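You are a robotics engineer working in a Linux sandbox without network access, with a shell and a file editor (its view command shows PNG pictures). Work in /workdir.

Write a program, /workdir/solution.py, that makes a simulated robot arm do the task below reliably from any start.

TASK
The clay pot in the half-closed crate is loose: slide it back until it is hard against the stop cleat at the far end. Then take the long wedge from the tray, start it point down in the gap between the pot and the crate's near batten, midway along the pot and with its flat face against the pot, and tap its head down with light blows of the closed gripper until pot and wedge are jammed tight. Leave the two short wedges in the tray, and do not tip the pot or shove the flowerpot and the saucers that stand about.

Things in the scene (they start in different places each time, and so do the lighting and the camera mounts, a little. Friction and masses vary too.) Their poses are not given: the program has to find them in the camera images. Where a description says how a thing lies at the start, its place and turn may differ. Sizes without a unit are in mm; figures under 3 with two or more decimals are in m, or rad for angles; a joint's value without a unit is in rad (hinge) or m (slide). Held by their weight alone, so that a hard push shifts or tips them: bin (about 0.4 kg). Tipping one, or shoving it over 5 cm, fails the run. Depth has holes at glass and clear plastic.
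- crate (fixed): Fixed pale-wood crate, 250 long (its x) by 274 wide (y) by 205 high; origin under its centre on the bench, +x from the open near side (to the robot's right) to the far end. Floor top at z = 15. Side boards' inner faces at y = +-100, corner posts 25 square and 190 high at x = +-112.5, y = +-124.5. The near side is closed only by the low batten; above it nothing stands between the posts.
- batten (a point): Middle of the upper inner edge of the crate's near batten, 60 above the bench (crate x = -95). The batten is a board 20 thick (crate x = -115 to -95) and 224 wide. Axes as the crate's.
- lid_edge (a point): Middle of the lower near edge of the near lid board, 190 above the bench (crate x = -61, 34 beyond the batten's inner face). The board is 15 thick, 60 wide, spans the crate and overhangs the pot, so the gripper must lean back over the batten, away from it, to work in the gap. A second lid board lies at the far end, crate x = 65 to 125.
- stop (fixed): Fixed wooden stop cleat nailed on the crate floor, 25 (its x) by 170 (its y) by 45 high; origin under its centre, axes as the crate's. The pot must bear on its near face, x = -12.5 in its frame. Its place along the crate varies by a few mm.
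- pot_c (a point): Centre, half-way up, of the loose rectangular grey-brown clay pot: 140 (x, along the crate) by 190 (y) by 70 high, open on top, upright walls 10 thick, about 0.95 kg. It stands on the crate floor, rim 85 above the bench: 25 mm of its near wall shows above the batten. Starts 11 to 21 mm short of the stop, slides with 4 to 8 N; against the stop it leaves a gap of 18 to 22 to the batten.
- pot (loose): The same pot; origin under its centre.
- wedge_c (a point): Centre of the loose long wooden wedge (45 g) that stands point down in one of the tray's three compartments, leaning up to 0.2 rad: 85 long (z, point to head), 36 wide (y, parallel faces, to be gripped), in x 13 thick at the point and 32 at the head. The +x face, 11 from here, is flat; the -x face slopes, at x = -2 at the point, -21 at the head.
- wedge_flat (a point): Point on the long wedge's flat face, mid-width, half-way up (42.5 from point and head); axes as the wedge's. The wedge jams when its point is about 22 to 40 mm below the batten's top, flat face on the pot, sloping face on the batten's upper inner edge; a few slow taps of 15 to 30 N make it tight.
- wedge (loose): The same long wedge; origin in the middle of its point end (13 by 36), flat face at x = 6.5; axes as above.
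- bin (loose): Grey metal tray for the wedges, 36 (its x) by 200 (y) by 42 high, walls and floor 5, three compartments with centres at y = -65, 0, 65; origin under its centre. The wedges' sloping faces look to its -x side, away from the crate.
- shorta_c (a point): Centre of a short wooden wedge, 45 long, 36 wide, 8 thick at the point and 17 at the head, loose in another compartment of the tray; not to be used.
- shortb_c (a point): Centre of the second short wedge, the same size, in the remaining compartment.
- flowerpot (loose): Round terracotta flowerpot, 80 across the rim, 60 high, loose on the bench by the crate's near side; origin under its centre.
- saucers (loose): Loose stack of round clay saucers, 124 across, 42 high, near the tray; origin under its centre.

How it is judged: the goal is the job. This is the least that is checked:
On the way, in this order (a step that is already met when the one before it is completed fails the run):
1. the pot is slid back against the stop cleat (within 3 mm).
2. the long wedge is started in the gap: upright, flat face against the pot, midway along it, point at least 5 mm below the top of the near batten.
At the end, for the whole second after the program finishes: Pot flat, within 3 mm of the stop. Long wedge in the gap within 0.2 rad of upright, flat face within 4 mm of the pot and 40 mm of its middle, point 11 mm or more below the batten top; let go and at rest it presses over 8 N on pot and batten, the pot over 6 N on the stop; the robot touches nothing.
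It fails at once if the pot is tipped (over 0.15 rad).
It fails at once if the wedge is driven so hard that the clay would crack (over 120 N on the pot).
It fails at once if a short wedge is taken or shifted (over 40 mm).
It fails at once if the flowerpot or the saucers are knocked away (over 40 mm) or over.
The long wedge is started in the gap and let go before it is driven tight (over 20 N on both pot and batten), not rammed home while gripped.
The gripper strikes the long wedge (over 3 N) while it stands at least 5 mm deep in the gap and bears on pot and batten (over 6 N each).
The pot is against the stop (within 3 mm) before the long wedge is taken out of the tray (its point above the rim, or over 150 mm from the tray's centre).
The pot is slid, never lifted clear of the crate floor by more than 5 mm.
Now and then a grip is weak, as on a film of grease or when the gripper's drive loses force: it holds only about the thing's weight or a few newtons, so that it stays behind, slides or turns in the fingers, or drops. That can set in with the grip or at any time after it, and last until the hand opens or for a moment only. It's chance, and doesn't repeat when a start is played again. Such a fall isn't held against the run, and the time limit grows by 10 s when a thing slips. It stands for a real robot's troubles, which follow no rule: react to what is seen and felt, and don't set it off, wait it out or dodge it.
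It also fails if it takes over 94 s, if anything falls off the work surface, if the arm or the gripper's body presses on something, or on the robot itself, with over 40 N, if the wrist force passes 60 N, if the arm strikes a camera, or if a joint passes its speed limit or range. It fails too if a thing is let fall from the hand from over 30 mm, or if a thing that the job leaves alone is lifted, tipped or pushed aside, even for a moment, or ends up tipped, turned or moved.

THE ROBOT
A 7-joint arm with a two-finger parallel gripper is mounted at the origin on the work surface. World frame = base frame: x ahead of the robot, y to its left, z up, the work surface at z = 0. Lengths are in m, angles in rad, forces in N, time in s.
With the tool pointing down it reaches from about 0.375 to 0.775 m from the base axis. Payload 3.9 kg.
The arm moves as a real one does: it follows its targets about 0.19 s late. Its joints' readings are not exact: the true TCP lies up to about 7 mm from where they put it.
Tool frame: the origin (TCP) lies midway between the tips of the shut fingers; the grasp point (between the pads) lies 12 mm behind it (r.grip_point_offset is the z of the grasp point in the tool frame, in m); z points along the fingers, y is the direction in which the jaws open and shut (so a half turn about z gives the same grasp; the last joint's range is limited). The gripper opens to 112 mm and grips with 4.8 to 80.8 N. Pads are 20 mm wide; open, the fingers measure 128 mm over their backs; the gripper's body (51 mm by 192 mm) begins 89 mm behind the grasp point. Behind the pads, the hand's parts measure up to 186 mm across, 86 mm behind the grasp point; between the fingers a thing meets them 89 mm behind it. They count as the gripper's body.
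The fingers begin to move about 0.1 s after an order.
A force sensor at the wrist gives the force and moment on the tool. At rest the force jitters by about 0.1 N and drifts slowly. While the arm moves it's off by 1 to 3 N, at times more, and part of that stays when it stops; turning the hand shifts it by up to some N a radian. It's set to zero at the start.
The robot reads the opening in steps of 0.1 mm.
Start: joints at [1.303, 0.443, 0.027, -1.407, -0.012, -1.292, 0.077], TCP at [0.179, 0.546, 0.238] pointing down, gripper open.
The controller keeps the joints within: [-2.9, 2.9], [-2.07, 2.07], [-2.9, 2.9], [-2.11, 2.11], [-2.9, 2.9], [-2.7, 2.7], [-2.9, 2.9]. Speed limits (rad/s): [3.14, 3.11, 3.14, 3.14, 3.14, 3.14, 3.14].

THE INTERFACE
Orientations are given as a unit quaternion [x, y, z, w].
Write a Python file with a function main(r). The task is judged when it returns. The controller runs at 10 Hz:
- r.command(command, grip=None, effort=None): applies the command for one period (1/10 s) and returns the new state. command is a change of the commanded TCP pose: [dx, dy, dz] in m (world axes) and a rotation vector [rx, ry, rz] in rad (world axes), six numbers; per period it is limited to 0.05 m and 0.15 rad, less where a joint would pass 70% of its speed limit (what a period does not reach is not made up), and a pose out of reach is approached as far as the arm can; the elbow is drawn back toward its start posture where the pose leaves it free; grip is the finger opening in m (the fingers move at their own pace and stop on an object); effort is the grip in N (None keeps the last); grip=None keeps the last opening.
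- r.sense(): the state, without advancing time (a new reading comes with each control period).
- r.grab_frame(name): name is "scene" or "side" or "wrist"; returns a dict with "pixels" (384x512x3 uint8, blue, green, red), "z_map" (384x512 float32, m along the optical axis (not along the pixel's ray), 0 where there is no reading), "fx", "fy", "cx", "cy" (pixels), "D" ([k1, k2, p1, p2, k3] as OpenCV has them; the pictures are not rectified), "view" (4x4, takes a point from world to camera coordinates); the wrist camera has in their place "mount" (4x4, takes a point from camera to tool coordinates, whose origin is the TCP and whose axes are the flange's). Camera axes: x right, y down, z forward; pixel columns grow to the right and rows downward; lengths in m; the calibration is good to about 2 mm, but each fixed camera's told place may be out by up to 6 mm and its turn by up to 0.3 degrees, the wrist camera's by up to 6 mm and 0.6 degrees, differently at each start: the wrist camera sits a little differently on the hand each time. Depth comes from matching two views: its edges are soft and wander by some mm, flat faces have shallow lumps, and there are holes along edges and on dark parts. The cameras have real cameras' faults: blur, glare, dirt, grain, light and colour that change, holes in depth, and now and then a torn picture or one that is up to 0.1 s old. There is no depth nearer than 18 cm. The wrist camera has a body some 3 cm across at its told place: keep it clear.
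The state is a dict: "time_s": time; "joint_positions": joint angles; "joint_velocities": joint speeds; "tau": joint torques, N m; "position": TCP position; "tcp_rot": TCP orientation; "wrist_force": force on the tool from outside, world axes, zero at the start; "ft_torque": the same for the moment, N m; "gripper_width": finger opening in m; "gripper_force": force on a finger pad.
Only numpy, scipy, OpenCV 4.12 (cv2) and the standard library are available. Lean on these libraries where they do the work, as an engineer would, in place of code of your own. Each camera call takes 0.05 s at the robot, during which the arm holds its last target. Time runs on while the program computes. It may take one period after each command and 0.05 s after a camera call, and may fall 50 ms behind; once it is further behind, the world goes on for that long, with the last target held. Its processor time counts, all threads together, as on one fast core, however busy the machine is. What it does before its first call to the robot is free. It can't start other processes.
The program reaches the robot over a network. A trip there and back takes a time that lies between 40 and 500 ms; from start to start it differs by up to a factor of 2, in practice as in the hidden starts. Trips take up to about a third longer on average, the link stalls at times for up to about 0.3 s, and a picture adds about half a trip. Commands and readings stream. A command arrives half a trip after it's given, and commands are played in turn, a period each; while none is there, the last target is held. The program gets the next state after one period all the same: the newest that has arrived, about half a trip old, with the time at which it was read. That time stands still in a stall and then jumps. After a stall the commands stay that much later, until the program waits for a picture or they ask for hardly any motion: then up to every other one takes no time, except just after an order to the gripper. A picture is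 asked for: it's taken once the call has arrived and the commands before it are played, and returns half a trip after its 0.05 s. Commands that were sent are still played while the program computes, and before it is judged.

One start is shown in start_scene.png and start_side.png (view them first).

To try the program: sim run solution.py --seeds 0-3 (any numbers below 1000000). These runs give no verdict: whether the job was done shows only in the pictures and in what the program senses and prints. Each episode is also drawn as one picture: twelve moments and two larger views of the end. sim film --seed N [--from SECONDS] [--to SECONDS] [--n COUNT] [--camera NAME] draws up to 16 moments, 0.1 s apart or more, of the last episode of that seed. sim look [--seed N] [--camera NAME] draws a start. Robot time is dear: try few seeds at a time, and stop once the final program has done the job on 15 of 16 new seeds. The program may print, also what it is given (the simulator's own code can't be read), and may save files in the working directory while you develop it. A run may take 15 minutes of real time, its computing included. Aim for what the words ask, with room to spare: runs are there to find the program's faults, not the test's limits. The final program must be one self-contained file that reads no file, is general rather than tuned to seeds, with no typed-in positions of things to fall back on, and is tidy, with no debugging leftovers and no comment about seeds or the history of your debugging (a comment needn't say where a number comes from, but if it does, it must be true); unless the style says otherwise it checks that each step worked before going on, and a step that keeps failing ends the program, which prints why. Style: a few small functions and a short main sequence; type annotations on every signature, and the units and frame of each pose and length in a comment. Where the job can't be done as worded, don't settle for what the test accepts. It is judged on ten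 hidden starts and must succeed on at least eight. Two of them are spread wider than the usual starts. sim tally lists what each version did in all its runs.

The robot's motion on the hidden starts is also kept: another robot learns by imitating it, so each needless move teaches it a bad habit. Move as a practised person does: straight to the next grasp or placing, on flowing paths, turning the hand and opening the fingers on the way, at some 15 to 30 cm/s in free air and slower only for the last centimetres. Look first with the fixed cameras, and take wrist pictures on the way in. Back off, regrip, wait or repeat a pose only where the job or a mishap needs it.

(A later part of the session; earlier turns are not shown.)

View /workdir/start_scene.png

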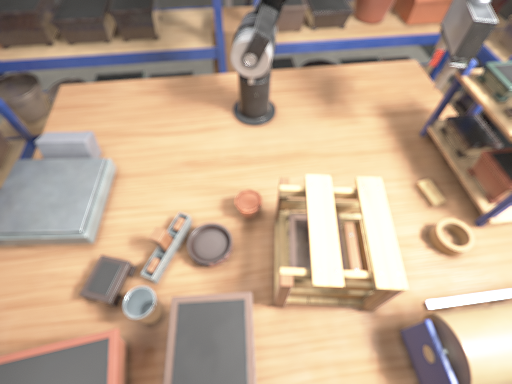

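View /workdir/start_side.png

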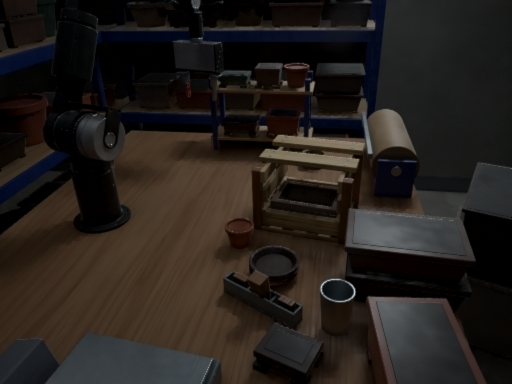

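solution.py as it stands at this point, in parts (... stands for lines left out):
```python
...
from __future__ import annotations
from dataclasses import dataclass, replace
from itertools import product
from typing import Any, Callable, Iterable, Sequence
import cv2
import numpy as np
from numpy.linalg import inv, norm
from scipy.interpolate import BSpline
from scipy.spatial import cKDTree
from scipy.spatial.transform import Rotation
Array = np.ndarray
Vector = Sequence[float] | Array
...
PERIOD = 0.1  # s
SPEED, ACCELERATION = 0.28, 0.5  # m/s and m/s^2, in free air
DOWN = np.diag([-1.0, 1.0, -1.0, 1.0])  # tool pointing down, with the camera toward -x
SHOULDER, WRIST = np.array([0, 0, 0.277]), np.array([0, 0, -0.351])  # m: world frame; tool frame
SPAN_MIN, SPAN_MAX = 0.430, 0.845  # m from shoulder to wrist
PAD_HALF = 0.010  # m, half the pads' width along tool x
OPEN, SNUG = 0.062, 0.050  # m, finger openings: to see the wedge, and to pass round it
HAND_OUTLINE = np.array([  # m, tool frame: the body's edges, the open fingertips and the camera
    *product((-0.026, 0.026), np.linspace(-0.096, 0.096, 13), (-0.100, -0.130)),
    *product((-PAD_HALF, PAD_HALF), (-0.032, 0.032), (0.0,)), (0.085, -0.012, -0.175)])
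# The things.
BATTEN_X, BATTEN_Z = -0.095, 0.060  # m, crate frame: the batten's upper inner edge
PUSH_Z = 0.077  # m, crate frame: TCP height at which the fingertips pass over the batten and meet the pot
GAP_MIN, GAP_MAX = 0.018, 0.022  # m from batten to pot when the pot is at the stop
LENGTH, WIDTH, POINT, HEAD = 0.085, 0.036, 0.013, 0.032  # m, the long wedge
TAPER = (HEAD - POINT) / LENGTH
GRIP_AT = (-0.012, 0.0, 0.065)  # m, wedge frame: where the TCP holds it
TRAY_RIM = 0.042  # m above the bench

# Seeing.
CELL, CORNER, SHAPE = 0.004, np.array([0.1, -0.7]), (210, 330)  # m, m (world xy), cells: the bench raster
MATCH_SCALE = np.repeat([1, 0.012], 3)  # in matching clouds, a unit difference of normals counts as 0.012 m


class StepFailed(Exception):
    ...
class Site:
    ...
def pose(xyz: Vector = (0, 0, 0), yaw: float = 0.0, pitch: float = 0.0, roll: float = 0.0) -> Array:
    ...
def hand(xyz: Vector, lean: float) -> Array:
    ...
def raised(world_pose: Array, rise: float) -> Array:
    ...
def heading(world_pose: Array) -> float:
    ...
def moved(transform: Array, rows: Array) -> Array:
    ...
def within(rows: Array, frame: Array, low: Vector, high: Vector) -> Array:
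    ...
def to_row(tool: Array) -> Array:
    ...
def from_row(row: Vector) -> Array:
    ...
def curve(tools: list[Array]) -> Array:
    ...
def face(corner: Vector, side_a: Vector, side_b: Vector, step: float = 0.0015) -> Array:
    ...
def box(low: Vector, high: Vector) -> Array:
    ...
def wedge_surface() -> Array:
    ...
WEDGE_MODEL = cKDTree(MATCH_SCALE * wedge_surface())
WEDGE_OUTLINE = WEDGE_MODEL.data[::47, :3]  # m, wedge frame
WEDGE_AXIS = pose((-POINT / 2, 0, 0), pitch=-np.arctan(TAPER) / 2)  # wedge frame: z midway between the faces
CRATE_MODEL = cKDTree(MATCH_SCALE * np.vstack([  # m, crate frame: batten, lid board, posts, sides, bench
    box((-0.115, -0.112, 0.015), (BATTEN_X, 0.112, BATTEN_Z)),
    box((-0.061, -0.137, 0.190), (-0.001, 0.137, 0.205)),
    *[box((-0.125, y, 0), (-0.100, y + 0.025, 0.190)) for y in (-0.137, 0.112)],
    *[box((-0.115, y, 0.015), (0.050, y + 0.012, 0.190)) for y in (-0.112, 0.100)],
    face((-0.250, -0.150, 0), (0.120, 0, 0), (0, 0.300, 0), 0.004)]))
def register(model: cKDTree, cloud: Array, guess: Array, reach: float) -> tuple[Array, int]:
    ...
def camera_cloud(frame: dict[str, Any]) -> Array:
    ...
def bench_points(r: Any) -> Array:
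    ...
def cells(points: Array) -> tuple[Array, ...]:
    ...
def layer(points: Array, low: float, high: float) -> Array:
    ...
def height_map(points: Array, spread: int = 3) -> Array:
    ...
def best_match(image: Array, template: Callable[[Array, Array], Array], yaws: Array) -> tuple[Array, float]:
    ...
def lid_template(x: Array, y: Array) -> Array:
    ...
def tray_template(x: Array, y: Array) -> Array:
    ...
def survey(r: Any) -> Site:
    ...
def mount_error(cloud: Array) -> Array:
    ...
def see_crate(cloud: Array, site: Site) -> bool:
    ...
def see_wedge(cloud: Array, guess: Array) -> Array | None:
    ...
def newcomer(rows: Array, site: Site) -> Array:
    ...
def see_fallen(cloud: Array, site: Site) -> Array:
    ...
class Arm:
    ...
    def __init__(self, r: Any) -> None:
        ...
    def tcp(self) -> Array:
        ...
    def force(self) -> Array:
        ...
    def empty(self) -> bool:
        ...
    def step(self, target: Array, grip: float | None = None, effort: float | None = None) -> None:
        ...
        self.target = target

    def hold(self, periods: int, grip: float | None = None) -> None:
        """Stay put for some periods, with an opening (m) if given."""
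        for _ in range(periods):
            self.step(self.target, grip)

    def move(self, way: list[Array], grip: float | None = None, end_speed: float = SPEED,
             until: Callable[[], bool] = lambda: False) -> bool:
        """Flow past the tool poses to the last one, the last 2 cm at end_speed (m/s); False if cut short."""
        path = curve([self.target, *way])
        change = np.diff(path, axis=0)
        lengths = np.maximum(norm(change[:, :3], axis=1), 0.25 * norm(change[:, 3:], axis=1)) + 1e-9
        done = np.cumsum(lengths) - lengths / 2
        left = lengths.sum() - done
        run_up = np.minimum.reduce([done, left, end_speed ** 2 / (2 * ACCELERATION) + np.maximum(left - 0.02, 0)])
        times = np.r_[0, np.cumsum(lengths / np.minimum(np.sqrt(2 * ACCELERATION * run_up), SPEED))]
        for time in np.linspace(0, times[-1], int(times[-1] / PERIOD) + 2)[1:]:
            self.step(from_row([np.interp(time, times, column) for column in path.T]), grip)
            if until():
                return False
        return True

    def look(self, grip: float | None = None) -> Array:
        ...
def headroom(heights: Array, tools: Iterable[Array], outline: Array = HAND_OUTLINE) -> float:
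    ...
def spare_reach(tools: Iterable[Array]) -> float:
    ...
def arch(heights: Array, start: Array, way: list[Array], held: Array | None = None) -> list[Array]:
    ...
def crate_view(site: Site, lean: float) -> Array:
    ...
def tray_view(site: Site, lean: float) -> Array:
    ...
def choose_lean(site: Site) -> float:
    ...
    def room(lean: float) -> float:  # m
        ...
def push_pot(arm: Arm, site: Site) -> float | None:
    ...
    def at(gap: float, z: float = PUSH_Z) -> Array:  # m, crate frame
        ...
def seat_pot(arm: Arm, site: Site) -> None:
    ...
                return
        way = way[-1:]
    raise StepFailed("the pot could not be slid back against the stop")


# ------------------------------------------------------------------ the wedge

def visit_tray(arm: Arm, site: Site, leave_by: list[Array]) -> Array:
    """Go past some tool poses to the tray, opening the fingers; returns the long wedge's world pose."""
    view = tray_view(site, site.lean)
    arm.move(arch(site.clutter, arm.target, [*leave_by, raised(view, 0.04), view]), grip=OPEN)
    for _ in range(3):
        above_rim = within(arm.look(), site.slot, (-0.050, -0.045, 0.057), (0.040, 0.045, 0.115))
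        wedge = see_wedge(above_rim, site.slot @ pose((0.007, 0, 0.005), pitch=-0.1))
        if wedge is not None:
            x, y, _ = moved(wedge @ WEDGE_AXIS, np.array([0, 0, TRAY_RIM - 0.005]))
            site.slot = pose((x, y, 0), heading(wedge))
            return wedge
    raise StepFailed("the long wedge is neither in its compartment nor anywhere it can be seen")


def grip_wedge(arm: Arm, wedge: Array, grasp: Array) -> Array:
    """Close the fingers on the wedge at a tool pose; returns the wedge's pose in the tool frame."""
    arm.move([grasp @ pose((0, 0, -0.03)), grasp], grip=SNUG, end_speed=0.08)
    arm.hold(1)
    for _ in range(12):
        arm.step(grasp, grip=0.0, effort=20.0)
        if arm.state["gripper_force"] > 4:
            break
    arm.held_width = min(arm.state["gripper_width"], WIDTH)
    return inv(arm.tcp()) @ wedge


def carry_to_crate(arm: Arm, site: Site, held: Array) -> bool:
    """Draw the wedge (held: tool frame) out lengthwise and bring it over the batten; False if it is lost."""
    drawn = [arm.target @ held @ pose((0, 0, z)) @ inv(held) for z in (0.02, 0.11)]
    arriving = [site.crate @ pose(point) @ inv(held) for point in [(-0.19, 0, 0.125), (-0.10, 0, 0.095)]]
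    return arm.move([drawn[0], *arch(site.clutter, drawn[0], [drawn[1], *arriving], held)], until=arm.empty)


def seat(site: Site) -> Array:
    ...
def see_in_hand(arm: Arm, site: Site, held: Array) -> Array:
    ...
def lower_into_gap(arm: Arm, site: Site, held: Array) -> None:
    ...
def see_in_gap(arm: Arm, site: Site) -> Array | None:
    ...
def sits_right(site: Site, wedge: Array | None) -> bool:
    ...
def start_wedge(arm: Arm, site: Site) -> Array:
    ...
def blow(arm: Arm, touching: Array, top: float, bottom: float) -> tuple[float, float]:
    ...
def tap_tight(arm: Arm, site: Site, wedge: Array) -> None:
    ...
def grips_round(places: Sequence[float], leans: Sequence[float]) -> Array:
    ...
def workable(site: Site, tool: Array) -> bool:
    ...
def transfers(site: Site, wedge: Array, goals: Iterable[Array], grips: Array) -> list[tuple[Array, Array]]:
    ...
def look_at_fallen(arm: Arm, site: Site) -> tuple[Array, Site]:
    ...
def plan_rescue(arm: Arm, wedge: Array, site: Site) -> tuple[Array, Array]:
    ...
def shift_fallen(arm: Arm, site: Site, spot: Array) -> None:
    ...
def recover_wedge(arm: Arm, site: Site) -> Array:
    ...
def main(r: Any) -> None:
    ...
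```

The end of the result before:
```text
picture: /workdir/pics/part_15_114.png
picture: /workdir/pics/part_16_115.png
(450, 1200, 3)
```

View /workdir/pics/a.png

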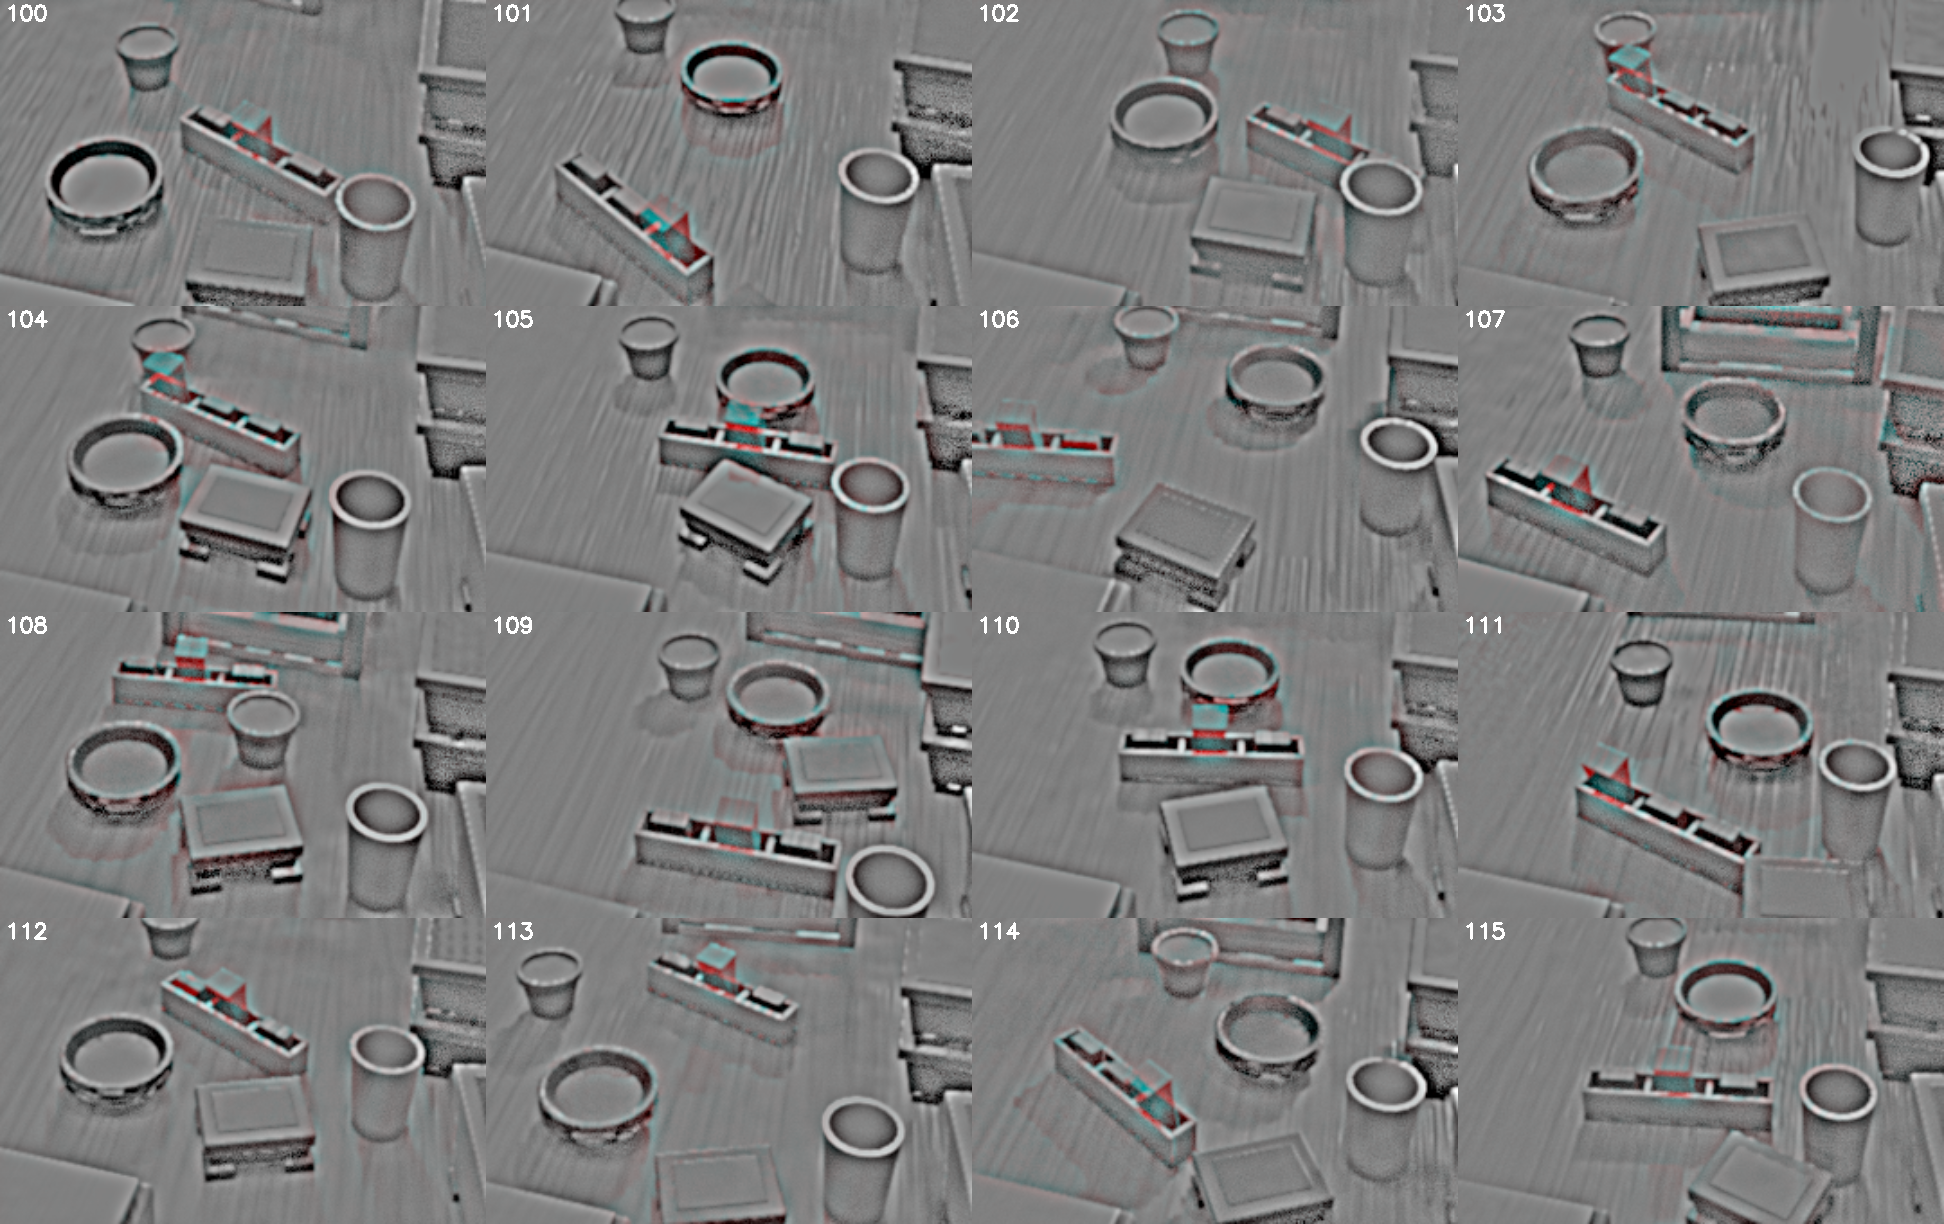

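```bash
cd /workdir; sim film --seed 106 --from 12.4 --to 14.6 --n 12 --camera wrist; python3 - <<'E'
import pickle,glob,numpy as np,sys
sys.path.insert(0,'dev'); sys.path.insert(0,'.')
from solution import *
np.set_printoptions(precision=1,suppress=True,linewidth=200)
for fn in ['7f947413','c220234e','1c9c8ed9','4ea0fcaa','9a90e558']:
    d=pickle.load(open(f'dev/data/r{fn}.pkl','rb')); L=d['log']; i0=d['frames'][3][3]
    P=d['s0']['position']+np.cumsum([l[0][:3] for l in L],0)
    k=next(i for i in range(i0,len(L)) if L[i][2]['gripper_force']>4)
    Rm=Rotation.from_quat(L[k][2]['tcp_rot']).as_matrix(); y=Rm[:,1]; F=np.c_[np.cross(y,[0,0,1]),y,[0,0,1]]
    print(fn)
    for i in range(k-3,k+10): print('  cmd',(P[i]-P[k])@F*1e3,'pos',(L[i][2]['position']-P[k])@F*1e3,'F',(L[i][2]['wrist_force']-L[k-3][2]['wrist_force'])@F,round(L[i][2]['gripper_width']*1e3,1))
E
```

```text
picture: /workdir/pics/part_17_106.png
7f947413
  cmd [0. 0. 0.] pos [-1.5  0.2  2.6] F [0. 0. 0.] 50.0
  cmd [0. 0. 0.] pos [ 0.5 -0.1  1.7] F [0.1 0.1 0.3] 49.5
  cmd [0. 0. 0.] pos [ 1.5 -0.6  1.8] F [0.  0.1 0.8] 39.4
  cmd [0. 0. 0.] pos [ 1.4 -0.7  1.6] F [ 0.5 -0.2  2.5] 36.3
  cmd [-0.4 -0.   3.5] pos [ 1.3 -0.6  1.4] F [ 0.5 -0.4  5. ] 36.3
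  cmd [-1.2 -0.  11.6] pos [ 1.2 -0.6  1.3] F [ 0.4 -0.7  7.2] 36.3
  cmd [-2.5 -0.1 24.4] pos [ 1.2 -0.6  1.3] F [ 0.2 -0.9  7.3] 36.3
  cmd [-4.2 -0.1 42. ] pos [ 1.1 -0.5  1.4] F [ 1.4 -1.1  4.4] 36.3
  cmd [-6.5 -0.2 64.2] pos [-0.   0.2  3.3] F [ 0.7 -0.5 -1.3] 36.3
  cmd [ 4.6  4.5 86.3] pos [-1.   2.5 13. ] F [-1.2 -0.1 -1.2] 36.3
  cmd [27.7 13.  97.6] pos [-2.2  2.9 29.2] F [ 0.4 -0.6  0.2] 36.3
  cmd [ 52.5  22.1 104. ] pos [-3.9  1.3 50.1] F [-0.1 -0.1 -0.4] 36.3
  cmd [ 77.8  31.2 108.3] pos [-1.6  2.7 71.7] F [-1.4 -0.3 -0.5] 36.3
c220234e
  cmd [0. 0. 0.] pos [-3.8  0.1  5.7] F [0. 0. 0.] 50.0
  cmd [0. 0. 0.] pos [-1.8  0.2  2.5] F [ 0.4 -0.5  0.1] 50.0
  cmd [0. 0. 0.] pos [-0.6 -0.1  1.5] F [-0.1 -0.4  0.5] 46.5
  cmd [0. 0. 0.] pos [ 0.4 -0.6  1.2] F [-0.6 -0.5  0.7] 36.0
  cmd [-0.3 -0.   3.4] pos [ 1.2 -1.   1.2] F [-1.3  0.3  1.6] 36.0
  cmd [-1.1 -0.  11.2] pos [ 1.9 -1.3  1.1] F [-0.8  0.1  1.9] 36.0
  cmd [-2.4 -0.1 23.5] pos [ 1.7 -1.3  1. ] F [-0.2 -0.9  2.9] 36.0
  cmd [-4.  -0.1 40.4] pos [ 1.5 -1.2  1. ] F [ 0.5 -0.8  2.9] 36.0
  cmd [-6.2 -0.1 61.7] pos [ 1.4 -0.7  1.2] F [ 0.8 -0.9  0.9] 36.0
  cmd [-1.6  2.9 86.2] pos [1.4 2.4 5.1] F [-0.6  1.3 -2.2] 36.0
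  cmd [ 17.6  12.  101.6] pos [-0.5  1.7 18.2] F [ 0.5  0.2 -0.9] 36.0
  cmd [ 40.9  22.6 109.2] pos [-2.9  0.4 36.5] F [-0.8 -0.8 -1.1] 36.0
  cmd [ 65.   33.4 113. ] pos [-4.5  0.8 54.9] F [-0.4  0.  -1.4] 36.0
1c9c8ed9
  cmd [0. 0. 0.] pos [-0.8  0.1  2.3] F [0. 0. 0.] 60.0
  cmd [0. 0. 0.] pos [ 0.6 -0.5  1.7] F [-0.2 -0.1  0. ] 57.9
  cmd [0. 0. 0.] pos [ 1.3 -1.   1.7] F [-0.4 -0.3  0.4] 48.5
  cmd [0. 0. 0.] pos [ 1.  -0.6  1.1] F [-0.5 -0.2  0.5] 36.5
  cmd [-0.5 -0.   3.5] pos [ 1.  -0.5  0.9] F [-0.5 -0.7  3.1] 36.5
  cmd [-1.6 -0.  11.4] pos [ 0.9 -0.4  0.6] F [-0.7 -0.   1. ] 36.0
  cmd [-3.3 -0.1 23.9] pos [ 0.5  0.2 -0.2] F [-0.3 -0.3  0.3] 36.0
  cmd [-5.6 -0.1 41.1] pos [ 0.5  0.4 -0.2] F [-0.2 -0.2  0.2] 36.0
  cmd [-8.6 -0.2 62.9] pos [0.1 0.3 0.4] F [ 0.1 -0.3 -0.1] 36.0
  cmd [-0.7  4.6 86. ] pos [-0.4  1.1  6.2] F [-0.9 -1.1 -0.8] 36.0
  cmd [20.8 14.7 98.4] pos [-1.1  2.5 18.1] F [ 0.7 -0.1  0.2] 36.0
  cmd [ 44.7  25.4 105.1] pos [-3.8  1.3 35.1] F [ 0.7 -1.6  0.2] 21.9
  cmd [ 44.7  25.4 105.1] pos [-5.7  0.9 55.5] F [-1.  -1.   0.1] 3.3
4ea0fcaa
  cmd [0. 0. 0.] pos [0.3 0.1 1.3] F [0. 0. 0.] 64.6
  cmd [0. 0. 0.] pos [ 0.7 -0.2  1.1] F [-0.5 -0.1  0.3] 54.4
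  cmd [0. 0. 0.] pos [ 0.9 -0.3  1. ] F [-0.4 -0.   0.3] 42.3
  cmd [0. 0. 0.] pos [ 1.1 -0.4  0.9] F [-0.5  0.   0.6] 36.3
  cmd [-0.4 -0.   3.4] pos [ 1.1 -0.3  0.8] F [-0.4 -0.2  1.3] 36.3
  cmd [-1.2 -0.  11.3] pos [ 1.  -0.4  0.7] F [-0.4 -0.3  3.1] 36.3
  cmd [-2.4 -0.  23.7] pos [ 0.9 -0.3  0.6] F [ 0.2 -0.3  4.2] 36.3
  cmd [-4.2 -0.1 40.7] pos [ 0.7 -0.2  0.7] F [ 1.3 -2.1  1.5] 36.3
  cmd [-6.4 -0.1 62.3] pos [0.1 2.9 4.2] F [ 0.1  0.2 -1.2] 36.3
  cmd [-1.7 -5.  86.6] pos [-1.   3.5 15.4] F [-1.2  1.  -1.6] 36.3
  cmd [ 16.2 -18.  101.5] pos [-2.9  1.6 32.5] F [-1.6 -0.5 -0.7] 36.3
  cmd [ 37.4 -32.8 108.9] pos [-4.6  0.4 52.5] F [-1.7  0.9 -1.4] 36.3
  cmd [ 59.4 -47.7 112.8] pos [-4.5 -3.9 74.2] F [-0.8  1.   0.2] 36.3
9a90e558
  cmd [0. 0. 0.] pos [-2.4  0.2  3.8] F [0. 0. 0.] 50.0
  cmd [0. 0. 0.] pos [-0.1 -0.2  2.1] F [-0.1 -0.2  0.5] 50.0
  cmd [0. 0. 0.] pos [ 1.  -0.8  1.7] F [0.2 0.1 0.7] 43.2
  cmd [0. 0. 0.] pos [ 1.3 -1.   1.6] F [-0.2 -0.4  1.9] 36.1
  cmd [-0.4 -0.   3.4] pos [ 1.1 -1.   1.4] F [-0.4 -1.   4.6] 36.1
  cmd [-1.4 -0.1 11.3] pos [ 1.1 -0.9  1.3] F [-1.  -1.1  7.6] 36.1
  cmd [-2.9 -0.1 23.8] pos [ 1.1 -1.   1.2] F [-1.4 -1.1  9.1] 36.1
  cmd [-5.  -0.2 40.8] pos [ 1.1 -1.   1.2] F [-1.6 -1.2  9.9] 36.1
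  cmd [-7.6 -0.3 62.4] pos [ 1.  -1.   1.3] F [-0.7 -1.8  6.7] 36.1
  cmd [-0.3  2.4 86. ] pos [ 0.7 -0.7  1.9] F [ 0.9 -0.8 -0.6] 36.1
  cmd [21.9  9.  99.3] pos [0.3 2.2 8.5] F [-0.   0.6 -0.8] 36.1
  cmd [ 46.9  16.2 106.3] pos [-1.3  2.2 22.8] F [ 0.1  0.  -0. ] 36.1
  cmd [ 72.4  23.5 110.3] pos [-3.9  0.7 40.4] F [-0.5  0.6  0.8] 36.1
```

View /workdir/pics/part_17_106.png

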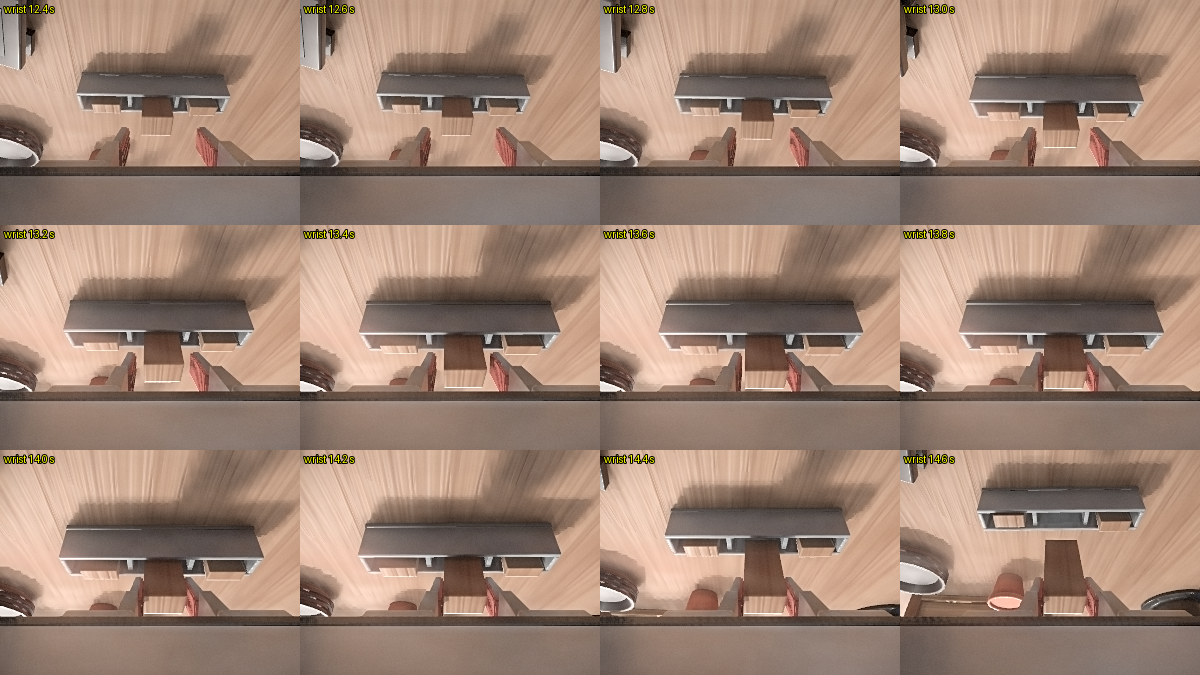

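```bash
cd /workdir; python3 - <<'E'
s=open('solution.py').read()
def rep(a,b):
    global s
    assert s.count(a)==1,a
    s=s.replace(a,b)
rep('''grip: float | None = None, end_speed: float = SPEED,
             until: Callable[[], bool] = lambda: False) -> bool:
        """Flow past the tool poses to the last one, the last 2 cm at end_speed (m/s); False if cut short."""''','''grip: float | None = None, start_speed: float = SPEED, end_speed: float = SPEED,
             until: Callable[[], bool] = lambda: False) -> bool:
        """Flow past the tool poses to the last; the speeds (m/s) hold for 2 cm at either end. False if cut short."""''')
rep('''        run_up = np.minimum.reduce([done, left, end_speed ** 2 / (2 * ACCELERATION) + np.maximum(left - 0.02, 0)])
''','''        run_up = np.min([np.minimum(gone, speed ** 2 / (2 * ACCELERATION) + np.maximum(gone - 0.02, 0))
                         for gone, speed in [(done, start_speed), (left, end_speed)]], axis=0)
''')
rep('''def visit_tray(''','''def footing(wedge: Array) -> Array:
    """Upright world pose at the height of the wedge's point, midway across the part of it that a tray holds."""
    level = pose(wedge[:3, 3], heading(wedge))
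    reach_x = moved(inv(level) @ wedge, WEDGE_OUTLINE[WEDGE_OUTLINE[:, 2] < TRAY_RIM - TRAY_FLOOR])[:, 0]
    return level @ pose(((reach_x.min() + reach_x.max()) / 2, 0, 0))


def visit_tray(''')
rep('''            x, y, _ = moved(wedge @ WEDGE_AXIS, np.array([0, 0, TRAY_RIM - 0.005]))
            site.slot = pose((x, y, 0), heading(wedge))
''','''            site.slot = raised(footing(wedge), -TRAY_FLOOR)
''')
rep("TRAY_RIM = 0.042  # m above the bench","TRAY_FLOOR, TRAY_RIM = 0.005, 0.042  # m above the bench")
rep('''    arm.held_width = min(arm.state["gripper_width"], WIDTH)
    return inv(arm.tcp()) @ wedge
''','''    arm.held_width, gripped_at = min(arm.state["gripper_width"], WIDTH), arm.tcp()
    arm.step(raised(gripped_at, 0.001))  # so that the arm does not drag the wedge on to its old target
    return inv(gripped_at) @ wedge
''')
rep('''    """Draw the wedge (held: tool frame) out lengthwise and bring it over the batten; False if it is lost."""
    drawn = [arm.target @ held @ pose((0, 0, z)) @ inv(held) for z in (0.02, 0.11)]
''','''    """Ease the wedge (held: tool frame) upright and out, and bring it over the batten; False if it is lost."""
    drawn = [footing(arm.target @ held) @ pose(point) @ inv(held) for point in [(0.008, 0, 0.015), (0.007, 0, 0.11)]]
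''')
rep('''    return arm.move([drawn[0], *arch(site.clutter, drawn[0], [drawn[1], *arriving], held)], until=arm.empty)
''','''    way = [drawn[0], *arch(site.clutter, drawn[0], [drawn[1], *arriving], held)]
    return arm.move(way, start_speed=0.05, until=arm.empty)
''')
open('solution.py','w').write(s)
E
python3 - <<'E'
from solution import *
np.set_printoptions(precision=4,suppress=True)
for p in(-.12,0,.19): print(footing(pose(pitch=p))[:3,3])
w=pose((.5,0,0),1.2)@pose(pitch=-.12); held=inv(hand(GRIP_AT,.65)); f=footing(w)
c=curve([w@inv(held)]+[f@pose(p)@inv(held) for p in[(0.008,0,.015),(.007,0,.11),(.25,0,.125),(.34,0,.095)]])
for r in c[:26:2]:
    q=moved(inv(f)@from_row(r)@held,WEDGE_MODEL.data[:,:3]); z=q[:,2].min(); q=q[q[:,2]<.037]
    if len(q): print(np.array([z,q[:,0].min(),q[:,0].max()])*1e3)
E
awk 'length>120{print FNR}' solution.py
```

```text
[-0.0124  0.      0.    ]
[-0.0104  0.      0.    ]
[-0.0035  0.      0.    ]
[ -1.5563 -13.836   12.3595]
[  0.5158 -13.3545  11.8578]
[  2.8299 -12.4592  11.3803]
[  5.3837 -11.6355  10.9278]
[  8.1753 -10.8765  10.5009]
[ 11.2025 -10.1752  10.1003]
[14.4637 -9.1328  9.7264]
[17.9572 -8.5379  9.3798]
[21.6813 -7.61    9.0608]
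[25.6349 -6.7298  8.7698]
[29.8165 -6.2347  8.507 ]
[34.2253 -5.0673  8.2727]
```

```bash
cd /workdir; sim run solution.py --seeds 106,112,101,114 | grep -v -e drawn -e printed -e 'tap of'; sim tally | tail -1
```

```text
seed 106: ran (26.67 s, 0.85 s of it while the program computed)
  peaks (forces smoothed over 0.04 s; joint_speed as a share of its limit): {'wrist_N': 24.21, 'joint_speed': 0.24}
    pot at the stop, gap 19.5 mm
    wedge started, point 29.4 mm deep
    done: pot and wedge are jammed, gap 19.1 mm
seed 112: ran (26.83 s, 0.78 s of it while the program computed)
  peaks (forces smoothed over 0.04 s; joint_speed as a share of its limit): {'wrist_N': 28.78, 'joint_speed': 0.19}
    pot at the stop, gap 20.3 mm
    wedge started, point 32.2 mm deep
    done: pot and wedge are jammed, gap 19.7 mm
seed 101: ran (29.94 s, 0.88 s of it while the program computed)
  peaks (forces smoothed over 0.04 s; joint_speed as a share of its limit): {'wrist_N': 26.91, 'joint_speed': 0.22}
    pot at the stop, gap 19.9 mm
    wedge started, point 28.0 mm deep
    done: pot and wedge are jammed, gap 19.0 mm
seed 114: ran (26.51 s, 0.82 s of it while the program computed)
  peaks (forces smoothed over 0.04 s; joint_speed as a share of its limit): {'wrist_N': 24.01, 'joint_speed': 0.25}
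    pot at the stop, gap 20.9 mm
    wedge started, point 41.1 mm deep
    done: pot and wedge are jammed, gap 21.7 mm
4 run
version 15, solution.py as it stands: 4 runs, on seeds 101,106,112,114; peak wrist force 29 N, highest fall 2 mm, largest shift of a thing to be left alone 12 mm
```

```bash
cd /workdir; for s in 106 112 101 114; do sim film --seed $s --from 12.6 --to 17.1 --n 16 --camera wrist; done; python3 - <<'E'
import cv2,glob,numpy as np,os
im=[cv2.imread(max(glob.glob(f'pics/part_*_{s}.png'),key=os.path.getmtime)) for s in(106,112,101,114)]
cv2.imwrite('pics/a.png',np.vstack([np.hstack(im[:2]),np.hstack(im[2:])]))
E
```

View /workdir/pics/a.png

```text
picture: /workdir/pics/part_18_106.png
picture: /workdir/pics/part_19_112.png
picture: /workdir/pics/part_20_101.png
picture: /workdir/pics/part_21_114.png
```

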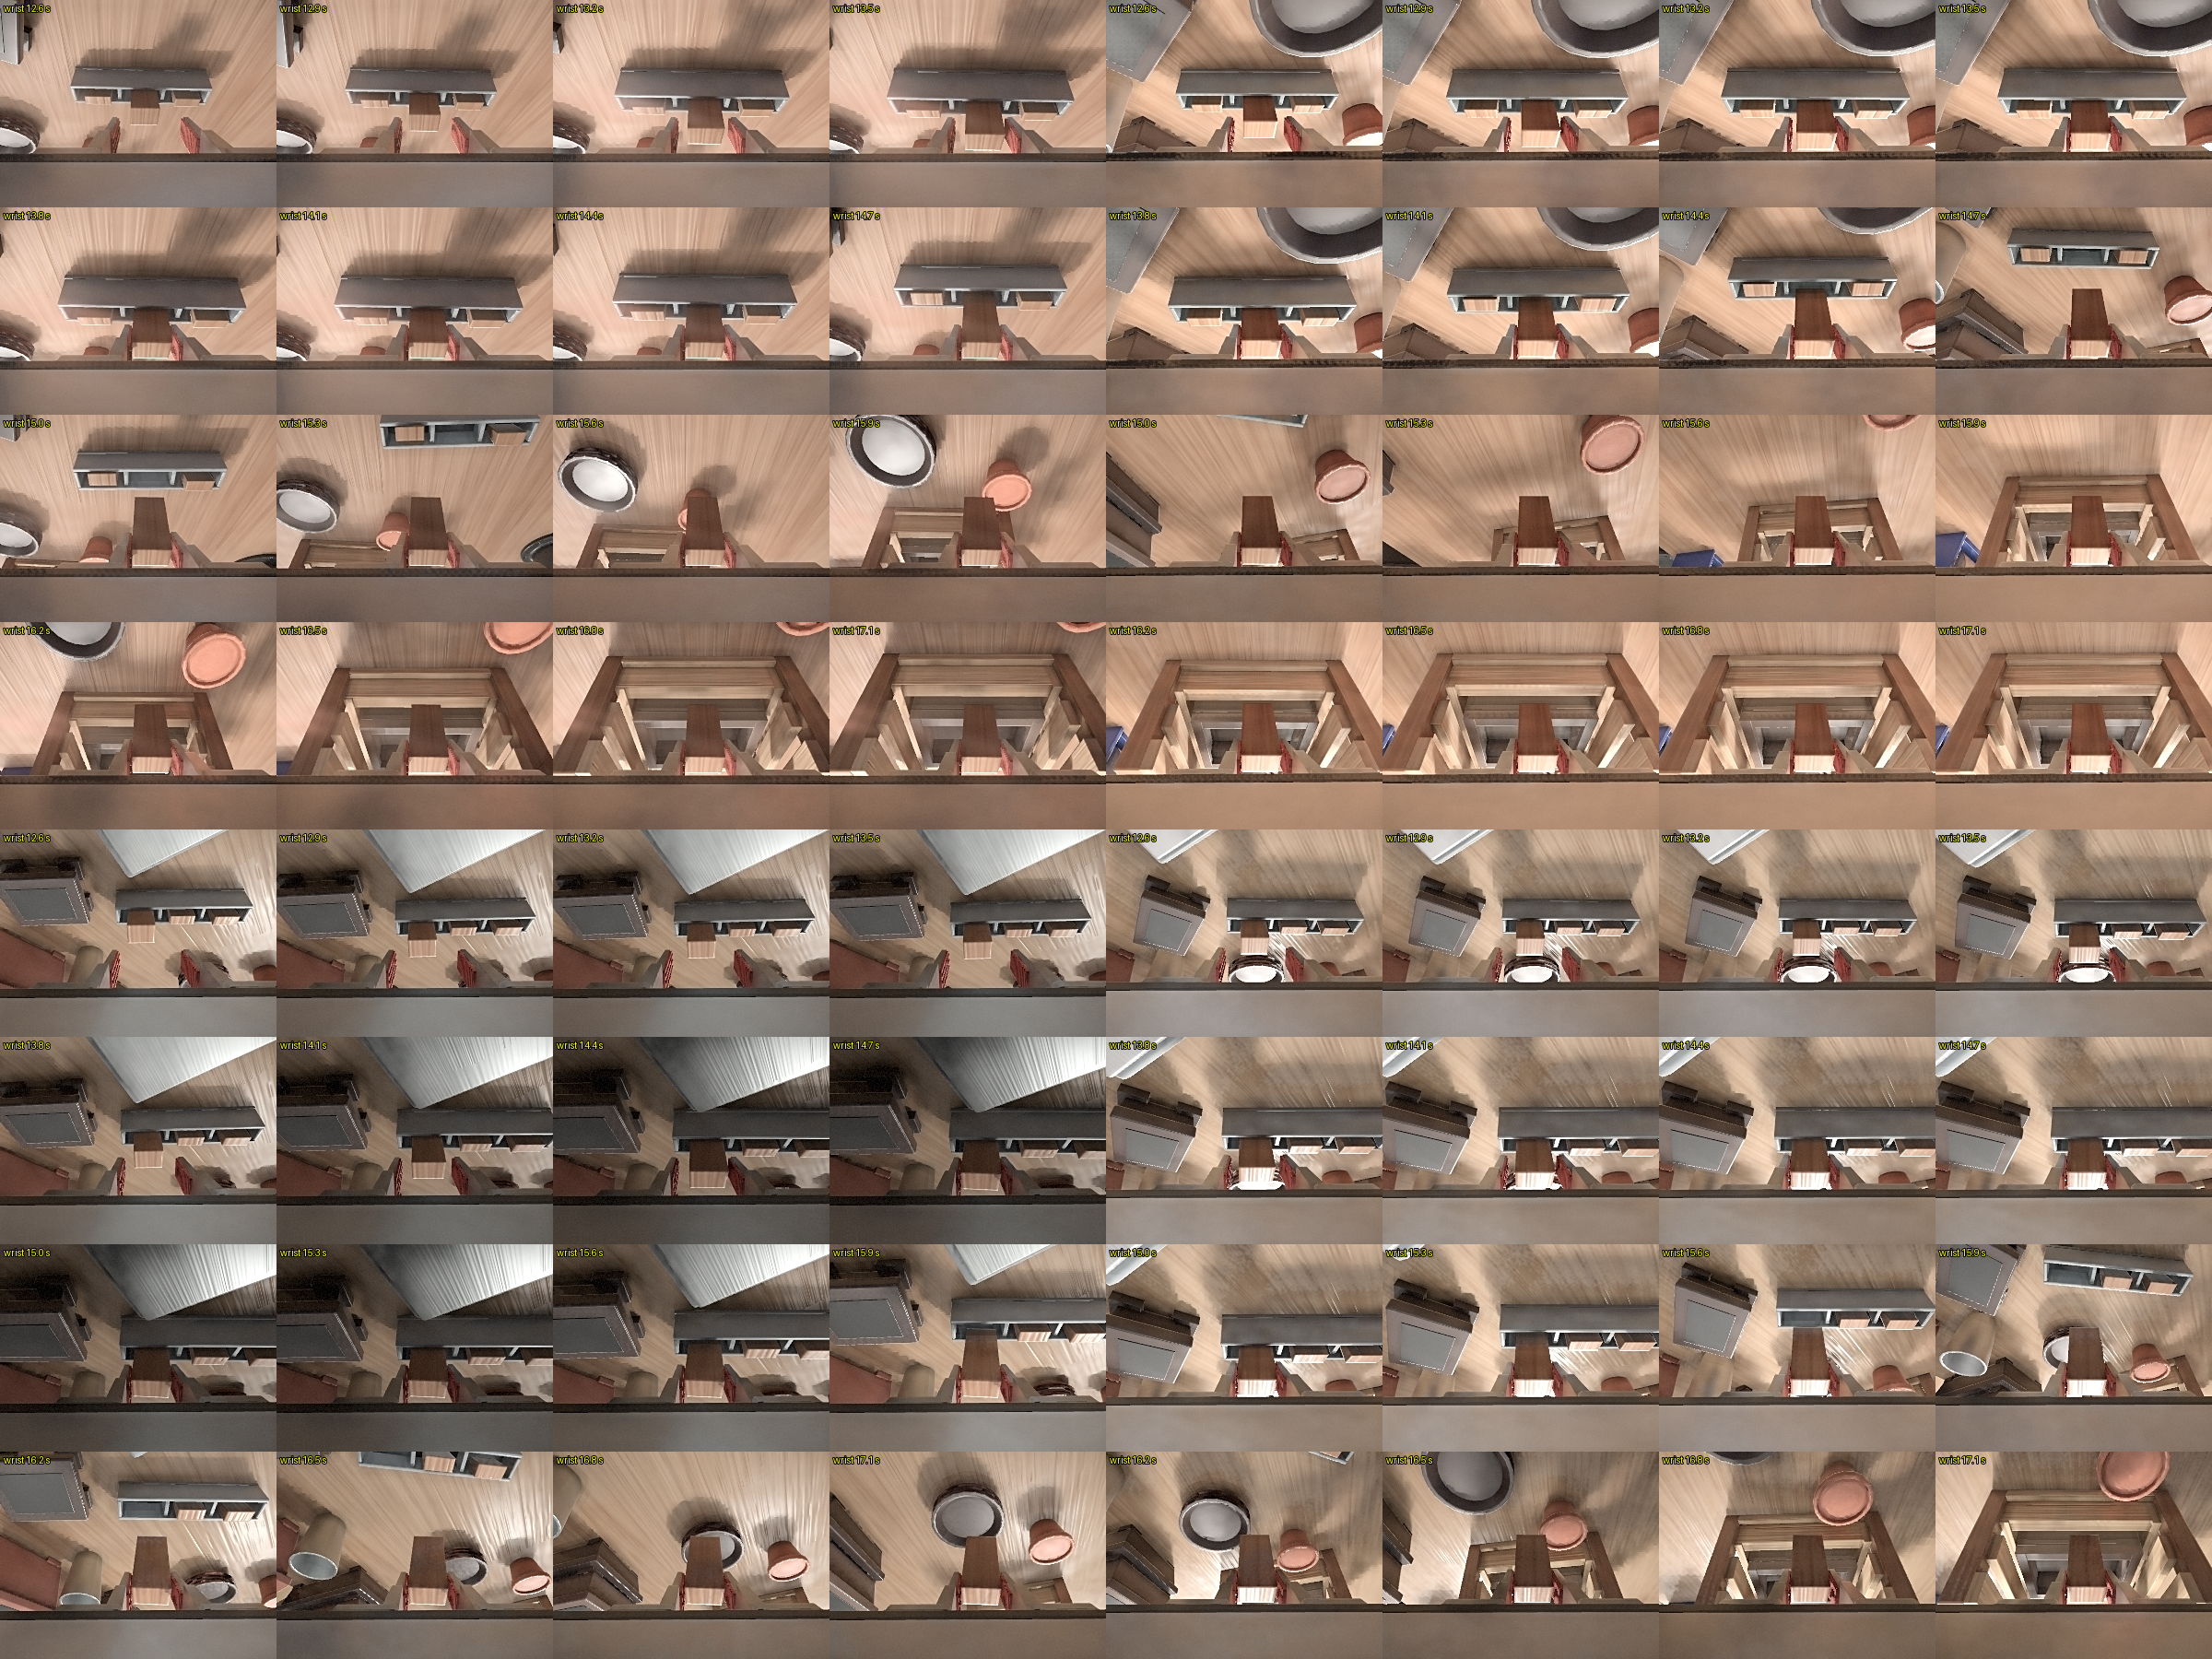

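```bash
cd /workdir; cat > dev/lift.py <<'E'

np.set_printoptions(precision=1,suppress=True,linewidth=200)
def main(r):
    site=survey(r); site.lean=choose_lean(site); arm=Arm(r); seat_pot(arm,site)
    w=visit_tray(arm, site, [site.crate @ hand(xyz, site.lean) for xyz in [(-0.115, 0, 0.10), (-0.19, 0, 0.17)]])
    f=footing(w); log=[]; step=arm.step
    def st(t,grip=None,effort=None):
        step(t,grip,effort); log.append((t,arm.tcp(),arm.force(),arm.state['gripper_width'],arm.state['time_s']))
    arm.step=st
    held=grip_wedge(arm,w,w@hand(GRIP_AT,site.lean)); k=len(log)
    carry_to_crate(arm,site,held)
    print('pitch',Rotation.from_matrix((inv(f)@w)[:3,:3]).as_rotvec()*1e3)
    for t,p,F,g,ti in log[k-6:k+14]:
        print('%.1f'%ti,'cmd',(inv(f)@t@held)[:3,3]*1e3,'pos',(inv(f)@p@held)[:3,3]*1e3,Rotation.from_matrix((inv(f)@p@held)[:3,:3]).as_rotvec()*1e3,'F',(F-log[k-6][2])@f[:3,:3],round(g*1e3,1))
E
cat solution.py dev/lift.py > dev.py; sim run dev.py --seeds 106,112
```

```text
seed 106: ran (17.87 s, 0.64 s of it while the program computed)
  peaks (forces smoothed over 0.04 s; joint_speed as a share of its limit): {'wrist_N': 11.67, 'joint_speed': 0.24}
  printed:
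    pot at the stop, gap 19.2 mm
    pitch [ -21.8 -118.2   -1.3]
    13.2 cmd [12.3  0.6 -0.7] pos [3.2 1.7 8.6] [ -17.7 -110.5   -0.2] F [0. 0. 0.] 50.0
    13.3 cmd [12.3  0.6 -0.7] pos [7.9 1.2 4. ] [ -19.  -115.1   -1.2] F [ 0.5  0.1 -0.5] 50.0
    13.4 cmd [12.3  0.6 -0.7] pos [10.7  0.9  1.4] [ -19.6 -116.8   -1.4] F [ 1.   0.7 -0.1] 50.0
    13.5 cmd [12.3  0.6 -0.7] pos [11.9  0.3  0.3] [ -20.5 -117.5   -1. ] F [0.3 0.3 0.3] 46.5
    13.6 cmd [12.3  0.6 -0.7] pos [12.4 -0.   0. ] [ -21.8 -118.2   -1.3] F [ 0.2  0.2 -0.3] 36.1
    13.7 cmd [12.4 -0.   1. ] pos [12.5 -0.2 -0. ] [ -23.  -118.9   -1.5] F [-0.7  1.2  1.4] 36.1
    13.8 cmd [11.9 -0.   2.9] pos [12.8 -0.4 -0. ] [ -23.4 -119.7   -2.5] F [-1.1  1.1  2.1] 36.1
    13.9 cmd [11.2 -0.   6.1] pos [12.8 -0.5 -0.1] [ -23.2 -119.8   -2.7] F [-1.5  0.4  4.2] 36.1
    14.0 cmd [10.5 -0.  10.2] pos [12.8 -0.4 -0.1] [ -22.7 -119.8   -2.3] F [-2.   0.4  5.3] 36.1
    14.1 cmd [ 9.9 -0.  14.8] pos [13.7 -0.1 -0.3] [ -21.2 -120.9   -2.4] F [-2.7 -0.8  9.5] 36.1
    14.2 cmd [ 9.3 -0.  20.3] pos [13.3  0.5 -0.2] [ -19.6 -113.    -4.9] F [-0.6  0.5  0.1] 36.1
    14.3 cmd [ 8.6 -0.  30.1] pos [12.5  0.9  2.3] [-17.3 -97.5  -4.5] F [ 0.3 -0.2 -0.8] 36.1
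    14.4 cmd [ 7.9 -0.  44.6] pos [11.5 -0.   7.7] [-15.3 -77.9  -2.7] F [ 0.9  0.1 -0. ] 36.1
    14.5 cmd [ 7.5 -0.  63.9] pos [10.3 -0.1 13.6] [-11.9 -58.4  -1.5] F [ 0.2  0.3 -1.1] 36.1
    14.6 cmd [15.  -6.8 84.8] pos [ 9.5 -0.2 20.2] [ -8.3 -41.2  -0.6] F [-0.6  0.9 -0.7] 36.1
    14.7 cmd [ 32.5 -22.5  97.9] pos [ 8.4 -0.6 29.4] [ -5.4 -23.4  -0.6] F [-0.1  0.5 -0.5] 36.1
    14.8 cmd [ 52.1 -39.9 105.1] pos [ 7.3 -1.1 44. ] [-3.5 -7.1 -1.2] F [-0.3  0.7  0.6] 36.1
    14.9 cmd [ 72.1 -57.7 109.3] pos [ 9.9  0.5 59.7] [ 4.3 -3.1 -0.5] F [0.9 1.3 0.4] 36.1
    15.0 cmd [ 92.3 -75.7 111.9] pos [15.3 -5.4 77.8] [ 5.5  2.3 -8.5] F [-0.3  0.9 -0.7] 36.1
    15.1 cmd [112.6 -93.7 113.2] pos [ 25.5 -19.3  93.1] [  1.8   9.7 -20.1] F [-1.   0.9  0.3] 36.1
seed 112: ran (17.45 s, 0.38 s of it while the program computed)
  peaks (forces smoothed over 0.04 s; joint_speed as a share of its limit): {'wrist_N': 12.04, 'joint_speed': 0.19}
  printed:
    pot at the stop, gap 20.6 mm
    pitch [ -23.2 -109.    -1.3]
    12.9 cmd [11.2  1.  -1.1] pos [6.2 1.3 4.1] [ -20.5 -103.     1.1] F [0. 0. 0.] 50.0
    13.0 cmd [11.2  1.  -1.1] pos [9.3 1.2 1.3] [ -20.9 -104.9    1. ] F [-0.3  0.5  0.3] 50.0
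    13.1 cmd [11.2  1.  -1.1] pos [11.2  0.7  0.2] [ -22.1 -106.7    0.4] F [-0.   0.3  0.7] 49.1
    13.2 cmd [11.2  1.  -1.1] pos [12.1  0.1  0.2] [ -23.6 -108.6   -0.3] F [-0.2  0.3  0.6] 39.4
    13.3 cmd [11.2  1.  -1.1] pos [12.2 -0.   0. ] [ -23.2 -109.    -1.3] F [-0.9 -0.3  2.8] 36.2
    13.4 cmd [12.2 -0.   1. ] pos [12.1  0.1 -0.1] [ -22.7 -108.9   -1. ] F [-1.1 -0.5  6. ] 36.2
    13.5 cmd [11.7 -0.   3. ] pos [12.1  0.1 -0.2] [ -22.4 -109.2   -0.9] F [-1.5 -0.4  8.2] 36.2
    13.6 cmd [11.  -0.   6.5] pos [12.2  0.1 -0.2] [ -22.  -109.9   -1.2] F [-1.9 -0.5  8.9] 36.2
    13.7 cmd [10.3 -0.  10.9] pos [12.5  0.1 -0.2] [ -20.3 -110.1   -2.7] F [-3.4 -0.9 11.7] 36.2
    13.8 cmd [ 9.7 -0.  15.5] pos [11.4  0.3 -0.3] [ -16.1 -105.3   -6.6] F [ 1.3 -0.5  3.3] 36.2
    13.9 cmd [ 9.2 -0.  21. ] pos [9.5 1.4 1. ] [-10.6 -90.   -6.9] F [-0.7  0.3 -0.4] 36.2
    14.0 cmd [ 8.5 -0.  30.7] pos [11.2  1.7  5.9] [ -8.8 -74.6  -2.9] F [ 0.  -0.5  0.1] 36.2
    14.1 cmd [ 7.9 -0.  45.1] pos [10.9  1.9 10.9] [ -7.2 -56.8  -1.6] F [-0.5 -0.5  0.3] 36.2
    14.2 cmd [ 7.5  0.  64.2] pos [ 9.9  0.9 16.8] [ -6.7 -40.1  -2.2] F [-0.1 -0.5 -0.3] 36.2
    14.3 cmd [15.8  5.8 85. ] pos [ 9.2  0.6 25.7] [ -3.9 -25.7  -1. ] F [-0.1  0.1 -1.1] 36.2
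    14.4 cmd [35.1 19.  98.2] pos [ 8.8  0.3 38.4] [ -1.6 -13.1   0. ] F [-0.8  0.6  0. ] 36.2
    14.5 cmd [ 56.7  33.7 105.4] pos [ 9.   0.4 55.2] [-0.9 -4.9  1.8] F [-0.6 -0.9  0. ] 36.2
    14.6 cmd [ 78.8  48.7 109.6] pos [11.9  3.3 72.1] [-1.2  0.1  8.3] F [-1.4  0.6 -0.5] 36.2
    14.7 cmd [101.1  63.8 112.1] pos [22.1  8.7 90.7] [-8.2  5.8 27.8] F [-2.2 -0.3  0.5] 36.2
    14.8 cmd [123.4  79.  113.5] pos [ 41.3  21.1 101.8] [-9.5  6.1 61.3] F [-1.1 -0.7  0.8] 36.2
seed 106 drawn, picture: /workdir/pics/film_56_106.png
seed 112 drawn, picture: /workdir/pics/film_56_112.png
2 run
```

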